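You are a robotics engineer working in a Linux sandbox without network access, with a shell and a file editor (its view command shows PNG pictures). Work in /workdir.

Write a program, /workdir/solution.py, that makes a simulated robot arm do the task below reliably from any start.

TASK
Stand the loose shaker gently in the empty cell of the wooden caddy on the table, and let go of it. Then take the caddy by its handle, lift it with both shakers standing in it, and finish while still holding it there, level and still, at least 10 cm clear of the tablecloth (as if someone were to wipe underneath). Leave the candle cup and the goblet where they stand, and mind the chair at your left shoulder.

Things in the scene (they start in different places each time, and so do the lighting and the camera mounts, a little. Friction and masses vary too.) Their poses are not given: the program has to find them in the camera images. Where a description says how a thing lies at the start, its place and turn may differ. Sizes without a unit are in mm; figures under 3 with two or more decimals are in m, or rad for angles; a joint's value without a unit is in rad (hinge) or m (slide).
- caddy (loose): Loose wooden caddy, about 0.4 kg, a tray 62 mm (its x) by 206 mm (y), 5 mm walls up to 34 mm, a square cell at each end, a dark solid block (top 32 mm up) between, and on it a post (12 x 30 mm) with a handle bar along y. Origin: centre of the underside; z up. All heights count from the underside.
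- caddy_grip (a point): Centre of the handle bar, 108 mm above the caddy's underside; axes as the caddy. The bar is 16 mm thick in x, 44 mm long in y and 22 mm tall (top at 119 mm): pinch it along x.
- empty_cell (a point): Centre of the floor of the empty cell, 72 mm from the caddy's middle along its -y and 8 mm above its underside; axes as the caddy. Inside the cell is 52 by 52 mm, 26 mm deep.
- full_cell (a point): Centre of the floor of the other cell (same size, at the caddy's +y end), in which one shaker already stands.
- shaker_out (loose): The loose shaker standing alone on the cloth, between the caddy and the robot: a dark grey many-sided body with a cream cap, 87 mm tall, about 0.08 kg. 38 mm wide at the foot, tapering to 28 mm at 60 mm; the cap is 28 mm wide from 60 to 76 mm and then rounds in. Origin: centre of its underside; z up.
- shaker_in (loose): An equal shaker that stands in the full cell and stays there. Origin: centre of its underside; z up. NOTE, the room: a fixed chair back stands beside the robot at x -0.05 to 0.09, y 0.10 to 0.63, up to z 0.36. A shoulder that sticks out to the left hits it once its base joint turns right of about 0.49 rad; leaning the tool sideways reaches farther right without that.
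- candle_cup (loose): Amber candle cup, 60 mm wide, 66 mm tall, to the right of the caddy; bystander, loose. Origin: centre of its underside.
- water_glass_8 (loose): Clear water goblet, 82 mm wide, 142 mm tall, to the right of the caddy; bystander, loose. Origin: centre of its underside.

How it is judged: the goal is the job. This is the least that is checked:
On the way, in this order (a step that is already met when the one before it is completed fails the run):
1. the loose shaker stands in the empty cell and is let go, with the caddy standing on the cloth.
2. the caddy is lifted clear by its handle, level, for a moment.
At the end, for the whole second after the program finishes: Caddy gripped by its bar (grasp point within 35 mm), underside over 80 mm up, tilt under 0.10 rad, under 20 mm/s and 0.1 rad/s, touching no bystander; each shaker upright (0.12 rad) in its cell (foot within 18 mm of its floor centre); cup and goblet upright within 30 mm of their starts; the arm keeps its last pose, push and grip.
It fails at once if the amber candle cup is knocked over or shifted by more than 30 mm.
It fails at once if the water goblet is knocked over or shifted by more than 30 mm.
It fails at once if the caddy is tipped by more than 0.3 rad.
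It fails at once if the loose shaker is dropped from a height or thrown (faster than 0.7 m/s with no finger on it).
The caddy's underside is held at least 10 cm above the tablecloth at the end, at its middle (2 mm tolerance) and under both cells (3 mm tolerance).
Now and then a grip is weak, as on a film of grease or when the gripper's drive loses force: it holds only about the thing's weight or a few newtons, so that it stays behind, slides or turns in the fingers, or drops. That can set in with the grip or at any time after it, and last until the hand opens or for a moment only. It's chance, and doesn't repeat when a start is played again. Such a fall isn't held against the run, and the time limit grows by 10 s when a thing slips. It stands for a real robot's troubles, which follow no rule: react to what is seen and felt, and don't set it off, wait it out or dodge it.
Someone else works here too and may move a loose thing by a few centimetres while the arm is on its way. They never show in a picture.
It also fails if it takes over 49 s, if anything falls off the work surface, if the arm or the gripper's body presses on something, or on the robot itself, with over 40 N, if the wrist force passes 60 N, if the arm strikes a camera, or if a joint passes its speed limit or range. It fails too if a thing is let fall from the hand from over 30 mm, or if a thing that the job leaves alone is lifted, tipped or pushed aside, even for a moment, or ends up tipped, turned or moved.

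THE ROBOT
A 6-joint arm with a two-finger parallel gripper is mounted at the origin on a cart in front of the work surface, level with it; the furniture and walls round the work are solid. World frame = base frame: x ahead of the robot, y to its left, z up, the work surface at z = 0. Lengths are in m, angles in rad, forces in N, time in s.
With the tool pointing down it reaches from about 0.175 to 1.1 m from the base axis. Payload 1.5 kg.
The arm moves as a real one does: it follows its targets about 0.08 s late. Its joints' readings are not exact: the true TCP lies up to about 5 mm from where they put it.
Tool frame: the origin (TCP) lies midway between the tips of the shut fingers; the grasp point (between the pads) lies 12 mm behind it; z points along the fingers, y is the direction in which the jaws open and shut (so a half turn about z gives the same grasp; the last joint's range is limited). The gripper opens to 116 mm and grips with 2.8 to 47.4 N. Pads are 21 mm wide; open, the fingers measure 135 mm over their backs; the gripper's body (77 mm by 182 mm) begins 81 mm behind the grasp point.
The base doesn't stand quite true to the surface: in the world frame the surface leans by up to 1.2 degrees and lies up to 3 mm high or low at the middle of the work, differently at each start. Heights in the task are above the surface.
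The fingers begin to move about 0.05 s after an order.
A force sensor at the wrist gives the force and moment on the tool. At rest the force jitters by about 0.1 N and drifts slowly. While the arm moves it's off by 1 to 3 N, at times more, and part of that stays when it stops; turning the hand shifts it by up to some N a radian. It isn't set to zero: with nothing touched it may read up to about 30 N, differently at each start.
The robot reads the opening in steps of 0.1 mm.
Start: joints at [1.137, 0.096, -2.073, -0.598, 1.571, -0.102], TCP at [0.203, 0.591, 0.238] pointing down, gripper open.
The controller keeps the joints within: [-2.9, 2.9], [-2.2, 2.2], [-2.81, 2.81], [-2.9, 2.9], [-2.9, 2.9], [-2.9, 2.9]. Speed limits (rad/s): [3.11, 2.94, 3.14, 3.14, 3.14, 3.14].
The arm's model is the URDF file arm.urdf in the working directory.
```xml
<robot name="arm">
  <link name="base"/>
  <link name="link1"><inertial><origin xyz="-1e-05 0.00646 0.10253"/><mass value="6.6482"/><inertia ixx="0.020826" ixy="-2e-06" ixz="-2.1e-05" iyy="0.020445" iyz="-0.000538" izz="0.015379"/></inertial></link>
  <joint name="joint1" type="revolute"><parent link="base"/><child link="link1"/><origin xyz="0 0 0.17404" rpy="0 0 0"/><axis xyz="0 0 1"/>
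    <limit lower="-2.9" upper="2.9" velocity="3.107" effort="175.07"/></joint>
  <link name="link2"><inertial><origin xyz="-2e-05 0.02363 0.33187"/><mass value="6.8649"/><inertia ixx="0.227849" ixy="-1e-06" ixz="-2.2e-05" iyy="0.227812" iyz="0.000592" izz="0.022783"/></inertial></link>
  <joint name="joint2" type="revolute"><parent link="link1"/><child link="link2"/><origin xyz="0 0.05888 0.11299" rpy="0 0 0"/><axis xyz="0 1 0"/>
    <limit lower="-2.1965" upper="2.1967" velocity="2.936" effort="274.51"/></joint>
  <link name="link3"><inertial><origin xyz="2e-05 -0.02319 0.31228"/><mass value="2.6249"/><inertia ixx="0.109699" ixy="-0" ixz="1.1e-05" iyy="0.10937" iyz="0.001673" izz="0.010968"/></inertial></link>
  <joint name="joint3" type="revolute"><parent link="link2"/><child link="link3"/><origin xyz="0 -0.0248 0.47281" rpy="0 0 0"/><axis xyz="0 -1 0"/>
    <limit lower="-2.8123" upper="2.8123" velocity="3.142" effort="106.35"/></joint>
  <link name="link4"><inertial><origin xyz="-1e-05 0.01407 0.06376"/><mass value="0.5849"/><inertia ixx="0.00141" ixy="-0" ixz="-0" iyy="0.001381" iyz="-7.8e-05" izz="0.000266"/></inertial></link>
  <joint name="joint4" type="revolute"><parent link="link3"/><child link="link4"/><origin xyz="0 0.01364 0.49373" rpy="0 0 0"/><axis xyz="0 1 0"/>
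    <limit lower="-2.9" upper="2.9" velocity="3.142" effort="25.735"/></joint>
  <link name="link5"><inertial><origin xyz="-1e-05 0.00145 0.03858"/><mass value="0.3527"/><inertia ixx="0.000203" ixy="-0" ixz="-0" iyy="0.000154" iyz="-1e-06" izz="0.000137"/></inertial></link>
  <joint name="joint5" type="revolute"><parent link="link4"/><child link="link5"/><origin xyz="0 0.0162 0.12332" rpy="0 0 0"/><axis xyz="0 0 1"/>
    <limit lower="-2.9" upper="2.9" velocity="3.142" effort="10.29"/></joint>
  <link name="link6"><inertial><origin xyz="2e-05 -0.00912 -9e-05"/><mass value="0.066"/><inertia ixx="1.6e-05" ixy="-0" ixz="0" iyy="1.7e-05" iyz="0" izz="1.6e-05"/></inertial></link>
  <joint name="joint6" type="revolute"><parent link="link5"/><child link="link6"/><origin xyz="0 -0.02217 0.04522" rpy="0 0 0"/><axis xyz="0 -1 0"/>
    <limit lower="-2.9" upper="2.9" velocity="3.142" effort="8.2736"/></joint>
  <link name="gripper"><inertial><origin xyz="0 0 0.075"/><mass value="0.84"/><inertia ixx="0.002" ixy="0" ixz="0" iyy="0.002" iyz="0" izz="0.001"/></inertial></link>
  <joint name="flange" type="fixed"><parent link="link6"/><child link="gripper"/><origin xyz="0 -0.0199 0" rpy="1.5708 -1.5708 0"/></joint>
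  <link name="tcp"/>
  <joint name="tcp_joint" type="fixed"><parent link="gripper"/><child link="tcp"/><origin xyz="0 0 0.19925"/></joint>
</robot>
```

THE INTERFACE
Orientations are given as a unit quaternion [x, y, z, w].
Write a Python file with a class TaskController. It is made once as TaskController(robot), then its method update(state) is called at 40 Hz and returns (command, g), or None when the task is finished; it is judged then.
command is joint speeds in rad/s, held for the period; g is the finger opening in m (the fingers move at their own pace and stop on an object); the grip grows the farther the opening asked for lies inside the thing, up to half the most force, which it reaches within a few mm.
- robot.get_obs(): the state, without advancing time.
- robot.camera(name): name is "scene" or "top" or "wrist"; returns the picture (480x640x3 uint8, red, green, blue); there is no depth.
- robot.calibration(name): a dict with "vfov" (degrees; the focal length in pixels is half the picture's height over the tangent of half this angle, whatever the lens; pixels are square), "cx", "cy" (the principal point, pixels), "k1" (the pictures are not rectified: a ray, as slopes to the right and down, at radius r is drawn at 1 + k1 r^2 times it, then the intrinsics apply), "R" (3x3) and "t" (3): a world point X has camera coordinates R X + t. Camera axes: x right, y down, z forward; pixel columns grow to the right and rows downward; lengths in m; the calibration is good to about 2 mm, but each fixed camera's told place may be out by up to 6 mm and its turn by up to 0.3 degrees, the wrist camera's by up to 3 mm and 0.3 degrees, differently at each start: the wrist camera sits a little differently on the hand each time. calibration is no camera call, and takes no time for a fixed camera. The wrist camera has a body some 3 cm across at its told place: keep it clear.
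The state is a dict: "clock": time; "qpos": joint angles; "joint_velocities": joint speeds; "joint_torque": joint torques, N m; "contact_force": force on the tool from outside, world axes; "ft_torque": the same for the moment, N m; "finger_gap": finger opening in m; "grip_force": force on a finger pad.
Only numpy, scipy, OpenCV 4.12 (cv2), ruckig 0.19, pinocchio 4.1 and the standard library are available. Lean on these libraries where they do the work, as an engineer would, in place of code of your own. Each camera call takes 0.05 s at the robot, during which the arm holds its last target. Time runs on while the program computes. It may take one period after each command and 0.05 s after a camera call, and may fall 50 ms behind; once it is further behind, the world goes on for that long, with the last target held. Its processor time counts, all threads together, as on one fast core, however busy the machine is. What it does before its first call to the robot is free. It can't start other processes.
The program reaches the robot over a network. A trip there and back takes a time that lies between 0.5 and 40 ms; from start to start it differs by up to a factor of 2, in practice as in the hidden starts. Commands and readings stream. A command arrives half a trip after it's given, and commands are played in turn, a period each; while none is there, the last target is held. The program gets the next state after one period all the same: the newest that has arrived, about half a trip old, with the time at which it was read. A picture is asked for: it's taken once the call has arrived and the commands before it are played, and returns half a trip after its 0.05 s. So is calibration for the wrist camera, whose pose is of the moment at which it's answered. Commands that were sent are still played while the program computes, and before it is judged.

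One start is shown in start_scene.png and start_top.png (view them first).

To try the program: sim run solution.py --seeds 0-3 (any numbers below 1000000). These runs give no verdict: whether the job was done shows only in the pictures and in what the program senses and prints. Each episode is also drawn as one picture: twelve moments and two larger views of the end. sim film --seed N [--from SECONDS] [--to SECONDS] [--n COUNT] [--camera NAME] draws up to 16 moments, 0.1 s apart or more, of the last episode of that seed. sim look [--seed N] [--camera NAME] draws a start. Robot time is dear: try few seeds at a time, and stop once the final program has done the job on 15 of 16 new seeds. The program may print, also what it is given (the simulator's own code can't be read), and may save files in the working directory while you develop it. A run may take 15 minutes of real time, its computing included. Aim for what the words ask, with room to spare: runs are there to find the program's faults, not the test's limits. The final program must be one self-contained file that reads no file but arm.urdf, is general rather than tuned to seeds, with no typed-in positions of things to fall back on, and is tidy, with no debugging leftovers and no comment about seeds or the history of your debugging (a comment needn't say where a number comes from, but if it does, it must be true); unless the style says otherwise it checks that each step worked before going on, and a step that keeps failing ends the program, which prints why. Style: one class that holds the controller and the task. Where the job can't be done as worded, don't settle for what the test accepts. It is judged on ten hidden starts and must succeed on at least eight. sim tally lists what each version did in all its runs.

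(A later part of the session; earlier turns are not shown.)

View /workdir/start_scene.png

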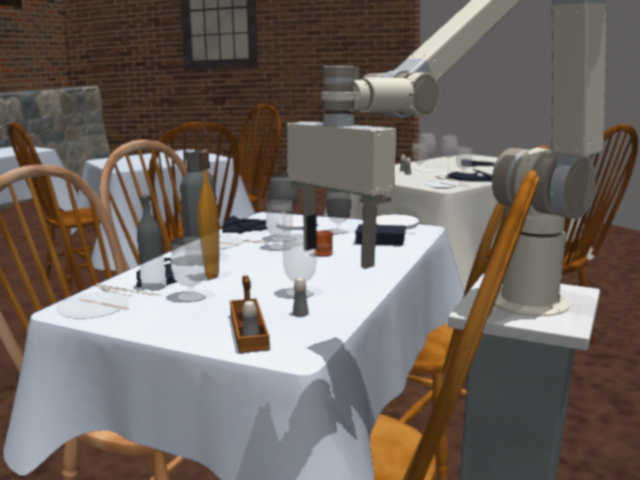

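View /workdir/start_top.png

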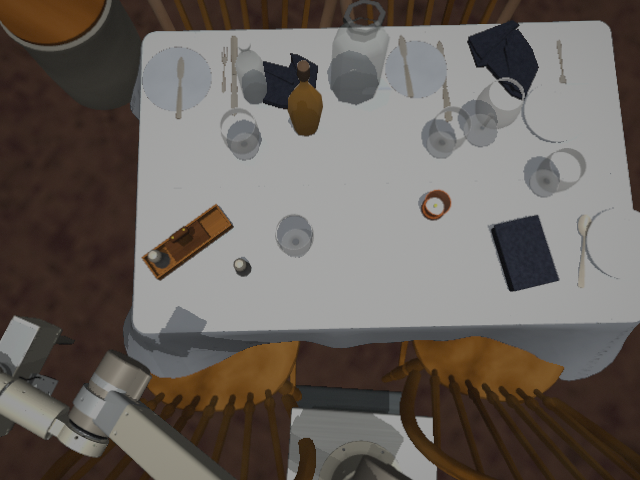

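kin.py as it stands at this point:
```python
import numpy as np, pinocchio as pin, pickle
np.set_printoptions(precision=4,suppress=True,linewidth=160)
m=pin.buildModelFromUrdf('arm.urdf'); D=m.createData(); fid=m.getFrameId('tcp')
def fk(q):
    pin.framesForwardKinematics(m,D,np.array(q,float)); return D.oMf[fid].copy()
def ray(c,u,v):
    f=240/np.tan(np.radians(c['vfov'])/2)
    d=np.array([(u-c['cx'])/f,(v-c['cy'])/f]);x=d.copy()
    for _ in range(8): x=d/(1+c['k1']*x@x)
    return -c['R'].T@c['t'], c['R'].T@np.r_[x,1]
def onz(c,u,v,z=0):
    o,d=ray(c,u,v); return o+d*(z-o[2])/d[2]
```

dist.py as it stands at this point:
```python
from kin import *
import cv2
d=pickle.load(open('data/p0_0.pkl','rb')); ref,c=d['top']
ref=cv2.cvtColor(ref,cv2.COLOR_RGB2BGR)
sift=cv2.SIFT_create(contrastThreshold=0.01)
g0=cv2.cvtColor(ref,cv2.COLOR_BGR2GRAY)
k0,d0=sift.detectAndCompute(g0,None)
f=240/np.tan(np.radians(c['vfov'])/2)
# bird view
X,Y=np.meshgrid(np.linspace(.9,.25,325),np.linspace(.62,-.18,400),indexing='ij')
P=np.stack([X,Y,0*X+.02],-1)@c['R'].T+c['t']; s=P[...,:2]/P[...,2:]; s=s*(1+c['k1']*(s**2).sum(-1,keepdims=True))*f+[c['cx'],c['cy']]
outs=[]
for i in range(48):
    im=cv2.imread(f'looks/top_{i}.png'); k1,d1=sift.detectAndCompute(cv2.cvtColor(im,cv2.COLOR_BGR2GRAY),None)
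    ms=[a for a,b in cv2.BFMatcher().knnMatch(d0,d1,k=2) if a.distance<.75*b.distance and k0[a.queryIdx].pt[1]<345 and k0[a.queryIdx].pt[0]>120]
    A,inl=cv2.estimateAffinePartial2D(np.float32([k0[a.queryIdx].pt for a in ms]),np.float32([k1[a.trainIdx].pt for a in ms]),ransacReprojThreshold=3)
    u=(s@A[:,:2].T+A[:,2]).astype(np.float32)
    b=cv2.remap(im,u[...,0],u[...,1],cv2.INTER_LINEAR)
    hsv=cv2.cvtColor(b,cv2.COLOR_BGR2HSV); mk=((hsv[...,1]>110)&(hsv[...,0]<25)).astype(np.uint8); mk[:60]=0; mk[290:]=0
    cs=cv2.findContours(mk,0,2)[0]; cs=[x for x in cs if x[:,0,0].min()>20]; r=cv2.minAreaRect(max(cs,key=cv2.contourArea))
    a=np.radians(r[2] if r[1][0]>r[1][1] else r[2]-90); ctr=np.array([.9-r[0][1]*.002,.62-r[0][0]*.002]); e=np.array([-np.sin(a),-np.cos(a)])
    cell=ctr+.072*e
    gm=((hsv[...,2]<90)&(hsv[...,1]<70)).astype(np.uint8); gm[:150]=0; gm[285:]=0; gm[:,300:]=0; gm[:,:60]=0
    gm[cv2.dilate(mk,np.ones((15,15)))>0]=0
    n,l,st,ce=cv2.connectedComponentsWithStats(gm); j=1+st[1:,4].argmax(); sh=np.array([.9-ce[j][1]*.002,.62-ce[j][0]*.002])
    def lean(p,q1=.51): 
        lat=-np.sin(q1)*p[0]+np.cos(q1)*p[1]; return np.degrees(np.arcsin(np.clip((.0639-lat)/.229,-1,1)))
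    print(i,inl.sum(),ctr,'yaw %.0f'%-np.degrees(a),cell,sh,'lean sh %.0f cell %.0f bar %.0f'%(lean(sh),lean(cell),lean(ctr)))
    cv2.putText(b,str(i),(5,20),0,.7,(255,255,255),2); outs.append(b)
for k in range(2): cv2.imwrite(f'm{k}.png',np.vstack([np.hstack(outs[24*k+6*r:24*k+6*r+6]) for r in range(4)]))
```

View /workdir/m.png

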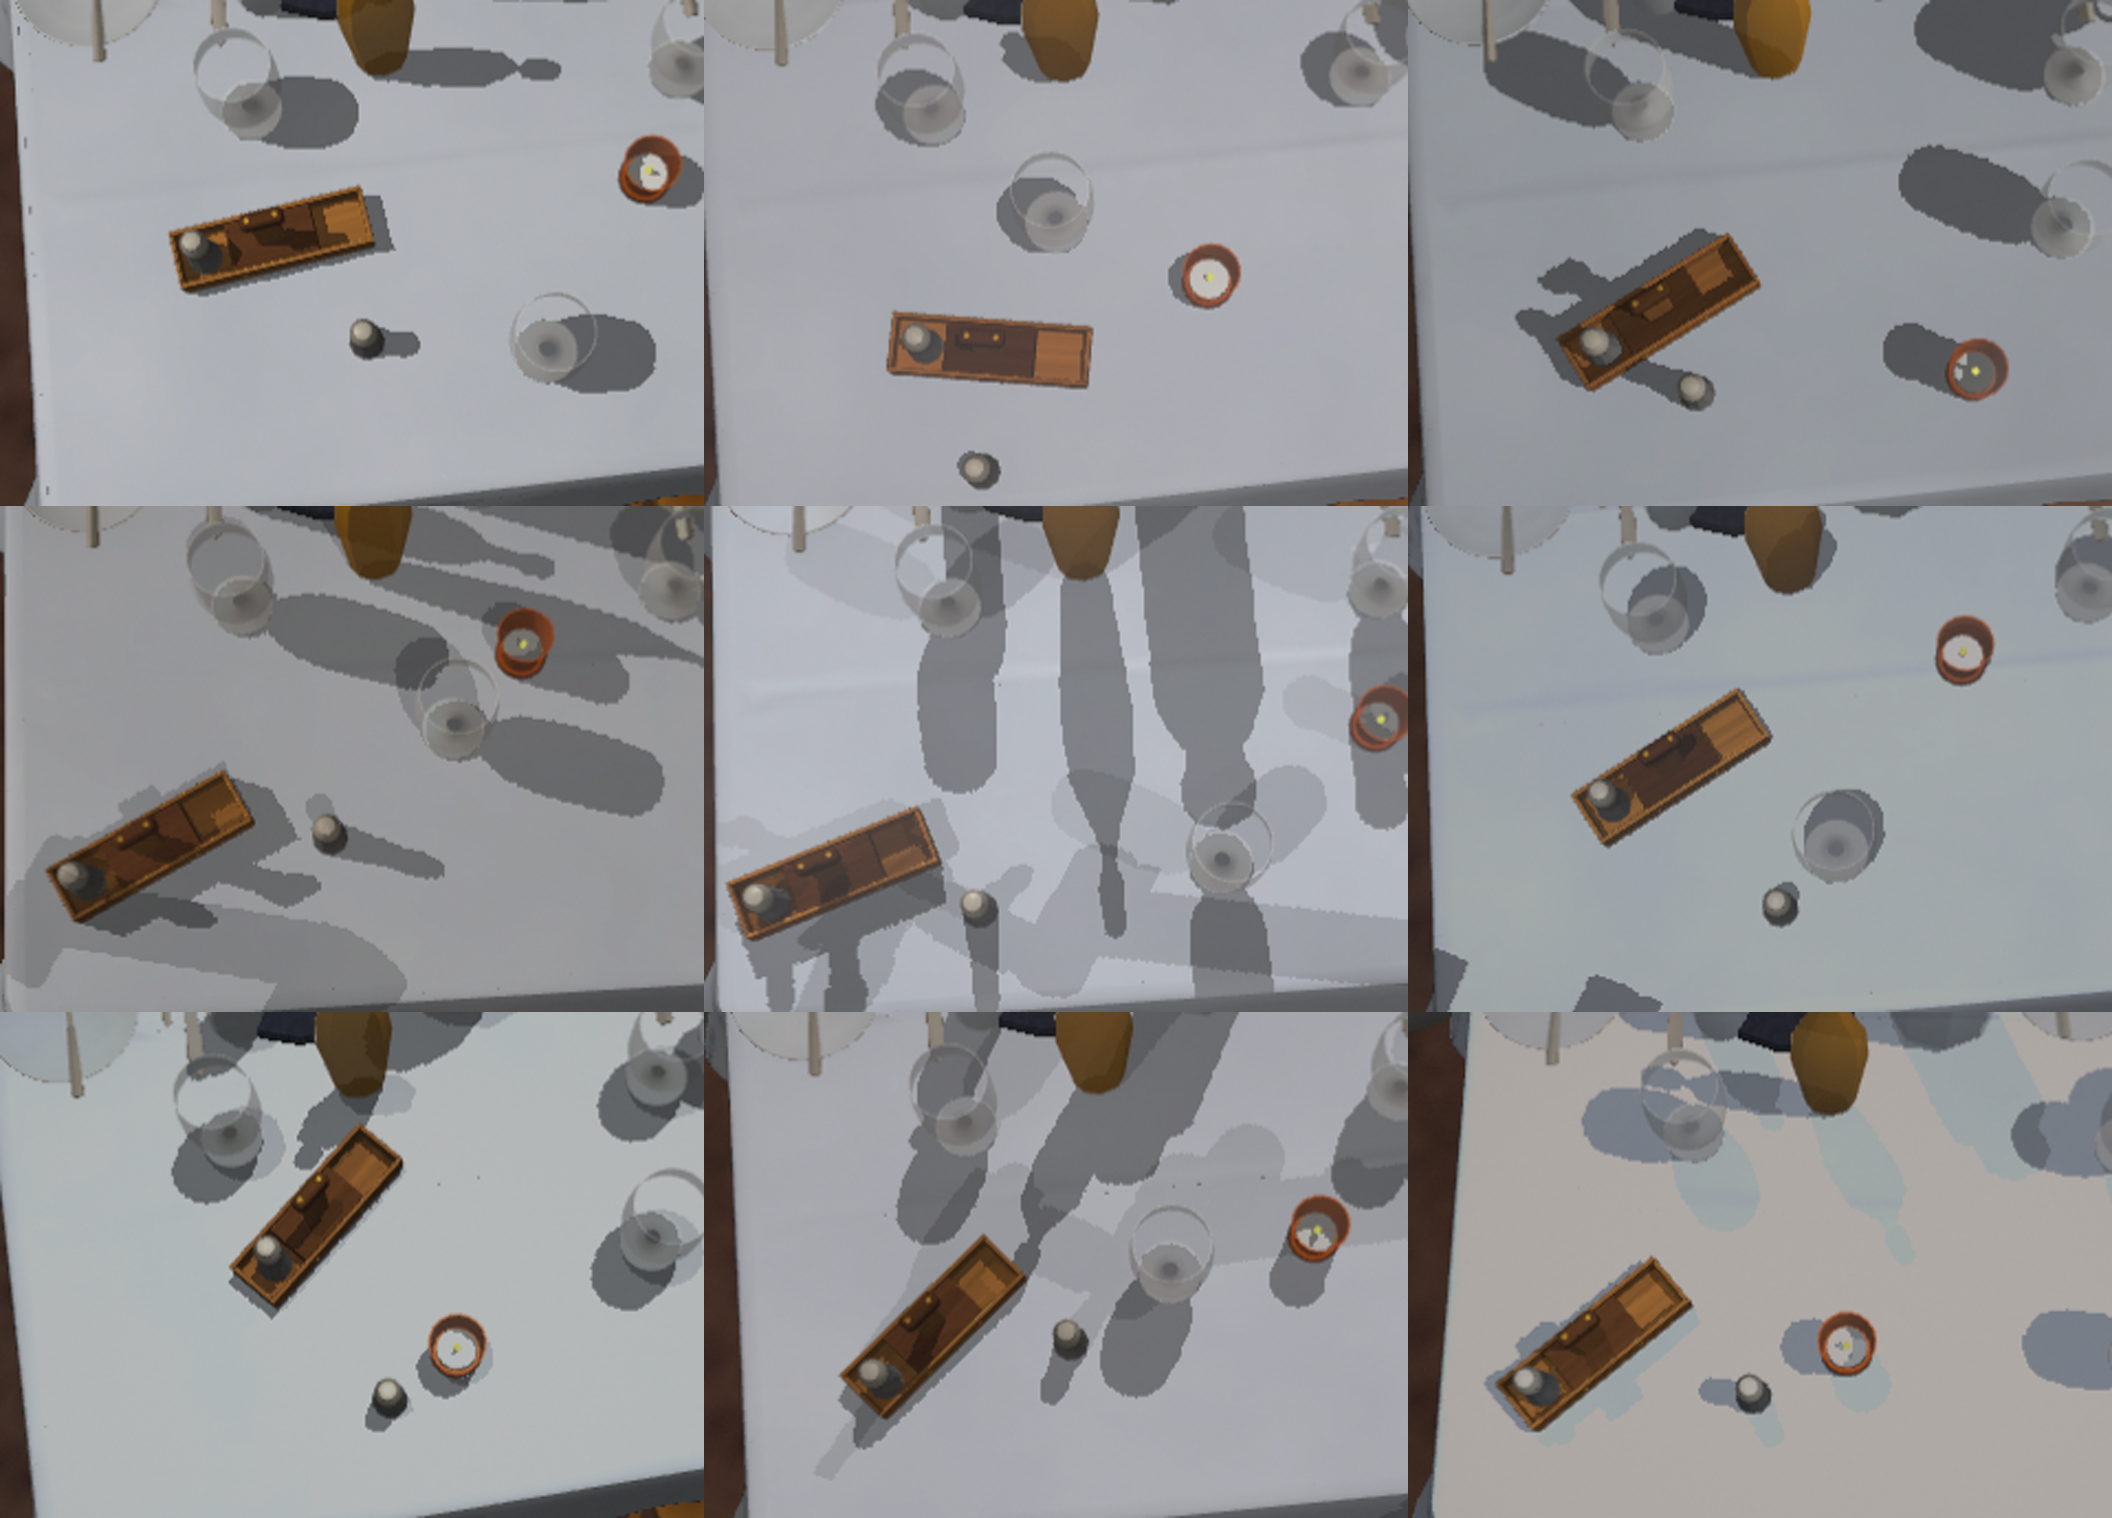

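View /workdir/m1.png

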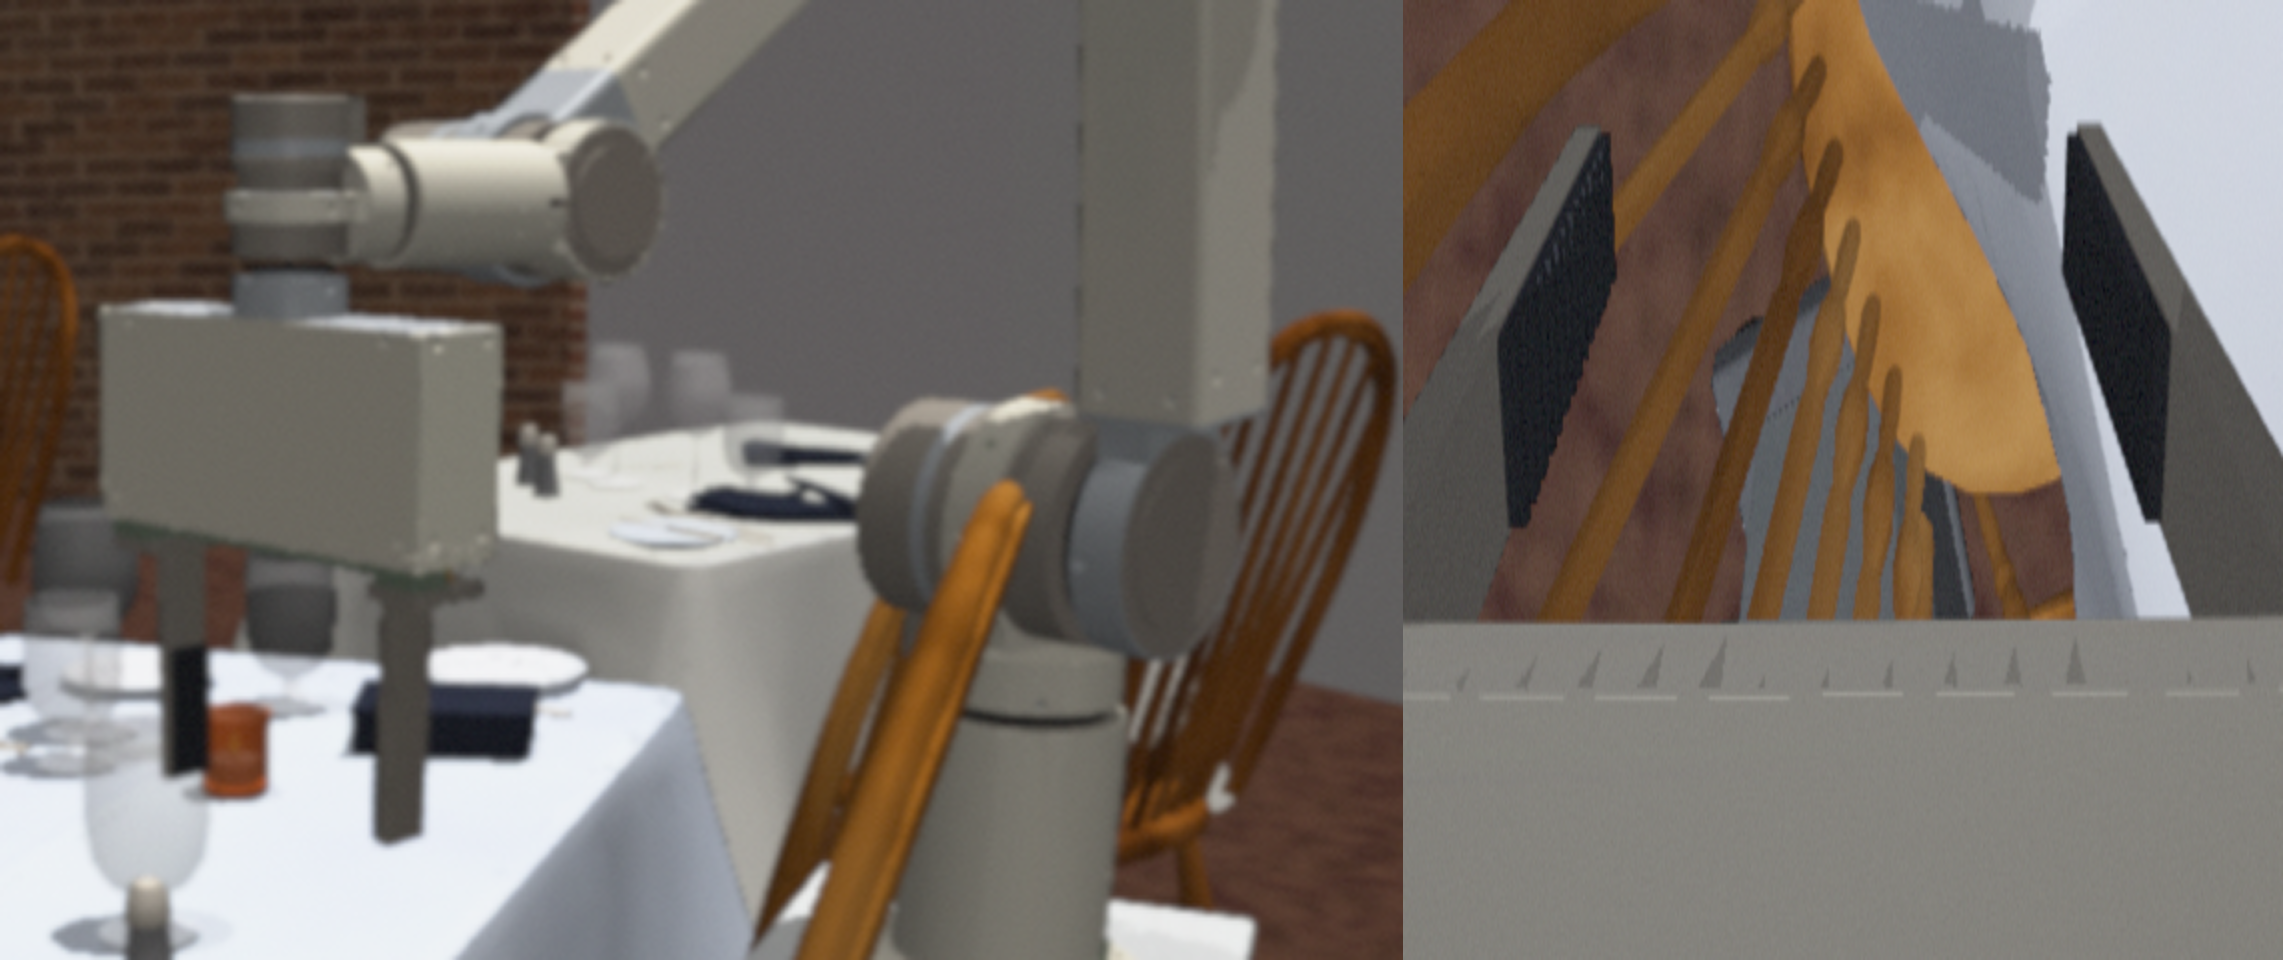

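```bash
cd /workdir; cat > mkcal.py <<'E'
# approximate calibration for the 'look' pictures (offline testing only)
from kin import *
import cv2
from scipy.optimize import least_squares
from scipy.spatial.transform import Rotation as Ro
d=pickle.load(open('data/p0_0.pkl','rb')); ref,c=d['top']
sift=cv2.SIFT_create(contrastThreshold=0.01)
k0,d0=sift.detectAndCompute(cv2.cvtColor(ref,cv2.COLOR_RGB2GRAY),None)
f=240/np.tan(np.radians(c['vfov'])/2); K=np.array([[f,0,c['cx']],[0,f,c['cy']],[0,0,1]]); dc=np.array([c['k1'],0,0,0])
out=[]
for i in range(48):
    im=cv2.imread(f'looks/top_{i}.png')[...,::-1].copy(); k1,d1=sift.detectAndCompute(cv2.cvtColor(im,cv2.COLOR_RGB2GRAY),None)
    ms=[a for a,b in cv2.BFMatcher().knnMatch(d0,d1,k=2) if a.distance<.75*b.distance and k0[a.queryIdx].pt[1]<345 and k0[a.queryIdx].pt[0]>120]
    a=np.float32([k0[a.queryIdx].pt for a in ms]); b=np.float32([k1[a.trainIdx].pt for a in ms])
    A,inl=cv2.estimateAffinePartial2D(a,b,ransacReprojThreshold=4); inl=inl.ravel()>0
    P=np.array([onz(c,*p,0.01) for p in a[inl]]); o=-c['R'].T@c['t']
    def mk(x):
        R=Ro.from_rotvec(x[:3]).as_matrix()@c['R']; return R,-R@(o+x[3:])
    def res(x):
        R,t=mk(x); return np.r_[(cv2.projectPoints(P,cv2.Rodrigues(R)[0],t,K,dc)[0][:,0]-b[inl]).ravel(),x[3:]/0.01]
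    x=least_squares(res,np.zeros(6),loss='soft_l1').x; R,t=mk(x)
    out.append((im,dict(c,R=R,t=t)))
pickle.dump(out,open('data/looks.pkl','wb'))
E
python3 mkcal.py
cat > top.py <<'E'
from kin import *
import cv2,time
L=pickle.load(open('data/looks.pkl','rb'))
S=.002
X,Y=np.meshgrid(np.arange(.25,.95,S),np.arange(-.25,.65,S),indexing='ij')
def proj(c,P):
    f=240/np.tan(np.radians(c['vfov'])/2)
    P=P@c['R'].T+c['t']; s=P[...,:2]/P[...,2:]; return s*(1+c['k1']*(s**2).sum(-1,keepdims=True))*f+[c['cx'],c['cy']]
def bird(im,c,z):
    return cv2.remap(im,proj(c,np.stack([X,Y,0*X+z],-1)).astype(np.float32),None,cv2.INTER_LINEAR,borderMode=cv2.BORDER_REPLICATE)
def ring(img,r0,r1,order,soft):
    g=cv2.Sobel(img,-1,0,1)/8+1j*cv2.Sobel(img,-1,1,0)/8
    m=np.abs(g); u=(g/(m+1e-9))**order*m/(m+soft)
    n=int(r1/S)+1; a=np.arange(-n,n+1)*S; k=a[:,None]+1j*a[None]; w=(abs(k)>=r0)&(abs(k)<=r1)
    k=(k/(abs(k)+1e-9))**order*w/w.sum()
    return cv2.filter2D(u.real,-1,k.real)+cv2.filter2D(u.imag,-1,k.imag)
def peaks(s,n,r=20):
    s=s.copy();o=[]
    for _ in range(n):
        i=np.unravel_index(s.argmax(),s.shape); o.append((s[i],X[i],Y[i])); s[max(0,i[0]-r):i[0]+r,max(0,i[1]-r):i[1]+r]=-9
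    return np.array(o)
if __name__=='__main__':
  outs=[]
  for i,(im,c) in enumerate(L):
    f=im.astype(np.float32); lum=np.log(f.mean(2)+10)
    warm=(f[...,0]-f[...,2])/(f[...,0]+f[...,2]+10)
    l0=bird(lum,c,0.002); 
    cap=-ring(bird(lum,c,.078),.008,.015,1,.08); foot=ring(l0,.016,.021,1,.08)
    wood=(bird(warm,c,.04)>.25).astype(np.float32)
    sh=cap+foot-2*cv2.blur(wood,(21,21))
    rim=ring(bird(lum,c,.142),.032,.039,2,.01); ft=ring(l0,.030,.035,2,.01); st=ring(bird(lum,c,.03),.004,.014,1,.01)
    gb=np.cbrt(np.maximum(rim,0)*np.maximum(ft,0)*np.maximum(st,0))
    ps=peaks(sh,2); pg=peaks(gb,8)
    print(i,ps.ravel(),pg[:,0].round(2))
    b=bird(im,c,0).copy()
    px=lambda p:(int((p[2]+.25)/S),int((p[1]-.25)/S))
    cv2.circle(b,px(ps[0]),12,(0,255,0))
    for p in pg:
        if p[0]>.15: cv2.circle(b,px(p),20,(255,0,0)); cv2.putText(b,'%.2f'%p[0],px(p),0,.5,(0,0,255))
    outs.append(b[::-1,::-1,::-1])
  for k in range(2): cv2.imwrite(f'm{k}.png',np.vstack([np.hstack(outs[24*k+6*r:24*k+6*r+6]) for r in range(4)]))
E
python3 top.py
```

View /workdir/m0.png

```text
0 [ 0.6558  0.452   0.344   0.4917  0.648  -0.21  ] [0.56 0.54 0.51 0.3  0.25 0.24 0.23 0.23]
1 [0.6115 0.46   0.23   0.4558 0.924  0.184 ] [0.59 0.56 0.52 0.28 0.26 0.24 0.23 0.23]
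2 [0.7126 0.486  0.192  0.4886 0.926  0.184 ] [0.62 0.57 0.55 0.31 0.26 0.26 0.25 0.24]
3 [0.6719 0.408  0.294  0.4897 0.934  0.224 ] [0.59 0.55 0.51 0.35 0.31 0.27 0.25 0.23]
4 [0.7661 0.42   0.272  0.5842 0.52   0.494 ] [0.49 0.46 0.43 0.29 0.28 0.25 0.24 0.24]
5 [0.7786 0.474  0.254  0.5751 0.926  0.182 ] [0.52 0.51 0.5  0.3  0.25 0.24 0.23 0.22]
6 [0.6973 0.426  0.14   0.5772 0.434  0.406 ] [0.52 0.5  0.5  0.29 0.27 0.23 0.23 0.22]
7 [0.723  0.418  0.26   0.5904 0.92   0.172 ] [0.62 0.5  0.49 0.38 0.27 0.26 0.26 0.26]
8 [ 0.7425  0.414   0.254   0.4711  0.8    -0.14  ] [0.52 0.5  0.47 0.27 0.27 0.25 0.25 0.24]
9 [0.7531 0.484  0.314  0.4564 0.932  0.224 ] [0.6  0.59 0.57 0.29 0.28 0.26 0.26 0.25]
10 [0.6697 0.36   0.262  0.4119 0.934  0.224 ] [0.55 0.51 0.49 0.33 0.29 0.21 0.21 0.2 ]
11 [0.6972 0.522  0.214  0.4641 0.932  0.224 ] [0.58 0.54 0.53 0.28 0.28 0.24 0.24 0.23]
12 [0.703  0.542  0.232  0.5694 0.556  0.458 ] [0.52 0.51 0.48 0.27 0.26 0.24 0.24 0.21]
13 [0.6234 0.542  0.206  0.5657 0.54   0.446 ] [0.6  0.5  0.46 0.31 0.26 0.22 0.22 0.21]
14 [0.7597 0.508  0.242  0.4765 0.362  0.504 ] [0.63 0.55 0.53 0.24 0.23 0.22 0.22 0.2 ]
15 [0.7137 0.474  0.286  0.5685 0.504  0.44  ] [0.51 0.5  0.5  0.26 0.26 0.23 0.23 0.21]
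16 [0.7375 0.428  0.318  0.5583 0.52   0.444 ] [0.59 0.53 0.52 0.33 0.3  0.26 0.24 0.23]
17 [0.659  0.486  0.194  0.6278 0.44   0.424 ] [0.59 0.55 0.54 0.28 0.23 0.22 0.22 0.21]
18 [0.7019 0.43   0.244  0.5601 0.278  0.516 ] [0.67 0.55 0.53 0.29 0.27 0.25 0.25 0.24]
19 [0.6306 0.434  0.322  0.5829 0.508  0.486 ] [0.57 0.53 0.52 0.33 0.24 0.23 0.23 0.22]
20 [ 0.5819  0.436   0.25    0.4451  0.852  -0.006 ] [0.45 0.44 0.38 0.27 0.23 0.22 0.2  0.2 ]
21 [0.7553 0.554  0.42   0.6435 0.412  0.218 ] [0.56 0.56 0.52 0.31 0.27 0.24 0.24 0.21]
22 [0.7076 0.456  0.288  0.5407 0.92   0.174 ] [0.55 0.52 0.49 0.3  0.3  0.27 0.24 0.23]
23 [0.7038 0.494  0.208  0.4706 0.824  0.066 ] [0.54 0.5  0.47 0.27 0.27 0.25 0.24 0.24]
24 [0.773  0.36   0.254  0.5893 0.924  0.188 ] [0.57 0.56 0.51 0.35 0.29 0.29 0.26 0.24]
25 [0.6371 0.418  0.266  0.5569 0.422  0.478 ] [0.53 0.49 0.49 0.28 0.26 0.26 0.24 0.22]
26 [ 0.7134  0.436   0.182   0.5127  0.814  -0.18  ] [0.6  0.56 0.49 0.25 0.24 0.23 0.22 0.22]
27 [ 0.6973  0.42    0.222   0.5074  0.778  -0.202 ] [0.57 0.55 0.54 0.32 0.31 0.25 0.25 0.24]
28 [0.7279 0.466  0.292  0.5571 0.528  0.466 ] [0.56 0.54 0.52 0.31 0.31 0.3  0.26 0.24]
29 [0.6791 0.496  0.268  0.4557 0.934  0.224 ] [0.59 0.51 0.5  0.27 0.25 0.25 0.23 0.23]
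30 [ 0.6714  0.376   0.272   0.438   0.83   -0.134 ] [0.56 0.56 0.48 0.28 0.27 0.25 0.24 0.23]
31 [ 0.7663  0.446   0.162   0.4919  0.732  -0.14  ] [0.6  0.57 0.53 0.32 0.28 0.27 0.26 0.25]
32 [0.7368 0.378  0.232  0.5628 0.478  0.474 ] [0.52 0.52 0.51 0.31 0.26 0.25 0.25 0.22]
33 [0.6963 0.466  0.214  0.5083 0.924  0.186 ] [0.49 0.47 0.45 0.28 0.25 0.25 0.24 0.23]
34 [0.6544 0.47   0.47   0.6301 0.43   0.31  ] [0.5  0.49 0.49 0.34 0.26 0.25 0.22 0.21]
35 [0.6518 0.532  0.31   0.5656 0.534  0.202 ] [0.59 0.54 0.53 0.26 0.25 0.23 0.22 0.21]
36 [0.7077 0.464  0.182  0.5814 0.4    0.408 ] [0.53 0.51 0.49 0.31 0.28 0.27 0.26 0.23]
37 [0.6838 0.472  0.136  0.55   0.922  0.172 ] [0.55 0.5  0.48 0.28 0.27 0.25 0.24 0.24]
38 [0.6838 0.414  0.314  0.461  0.39   0.45  ] [0.57 0.55 0.54 0.29 0.29 0.28 0.25 0.22]
39 [0.7115 0.392  0.34   0.5231 0.926  0.186 ] [0.53 0.53 0.51 0.24 0.23 0.23 0.23 0.22]
40 [0.7294 0.394  0.26   0.7174 0.54   0.408 ] [0.6  0.57 0.55 0.32 0.25 0.25 0.24 0.23]
41 [0.6215 0.49   0.194  0.4592 0.26   0.504 ] [0.57 0.52 0.49 0.32 0.29 0.26 0.25 0.23]
42 [0.694  0.504  0.226  0.4902 0.452  0.472 ] [0.61 0.54 0.53 0.32 0.28 0.26 0.25 0.25]
43 [0.7409 0.518  0.15   0.5039 0.92   0.174 ] [0.53 0.5  0.49 0.37 0.26 0.24 0.23 0.23]
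44 [0.6408 0.506  0.2    0.5344 0.924  0.184 ] [0.56 0.55 0.52 0.29 0.28 0.25 0.24 0.24]
45 [0.7009 0.382  0.256  0.5122 0.926  0.186 ] [0.55 0.55 0.46 0.28 0.26 0.26 0.25 0.25]
46 [0.7651 0.41   0.334  0.4993 0.458  0.466 ] [0.55 0.52 0.51 0.24 0.24 0.23 0.23 0.22]
47 [0.7415 0.456  0.254  0.5111 0.932  0.224 ] [0.54 0.53 0.52 0.37 0.26 0.25 0.24 0.24]
```

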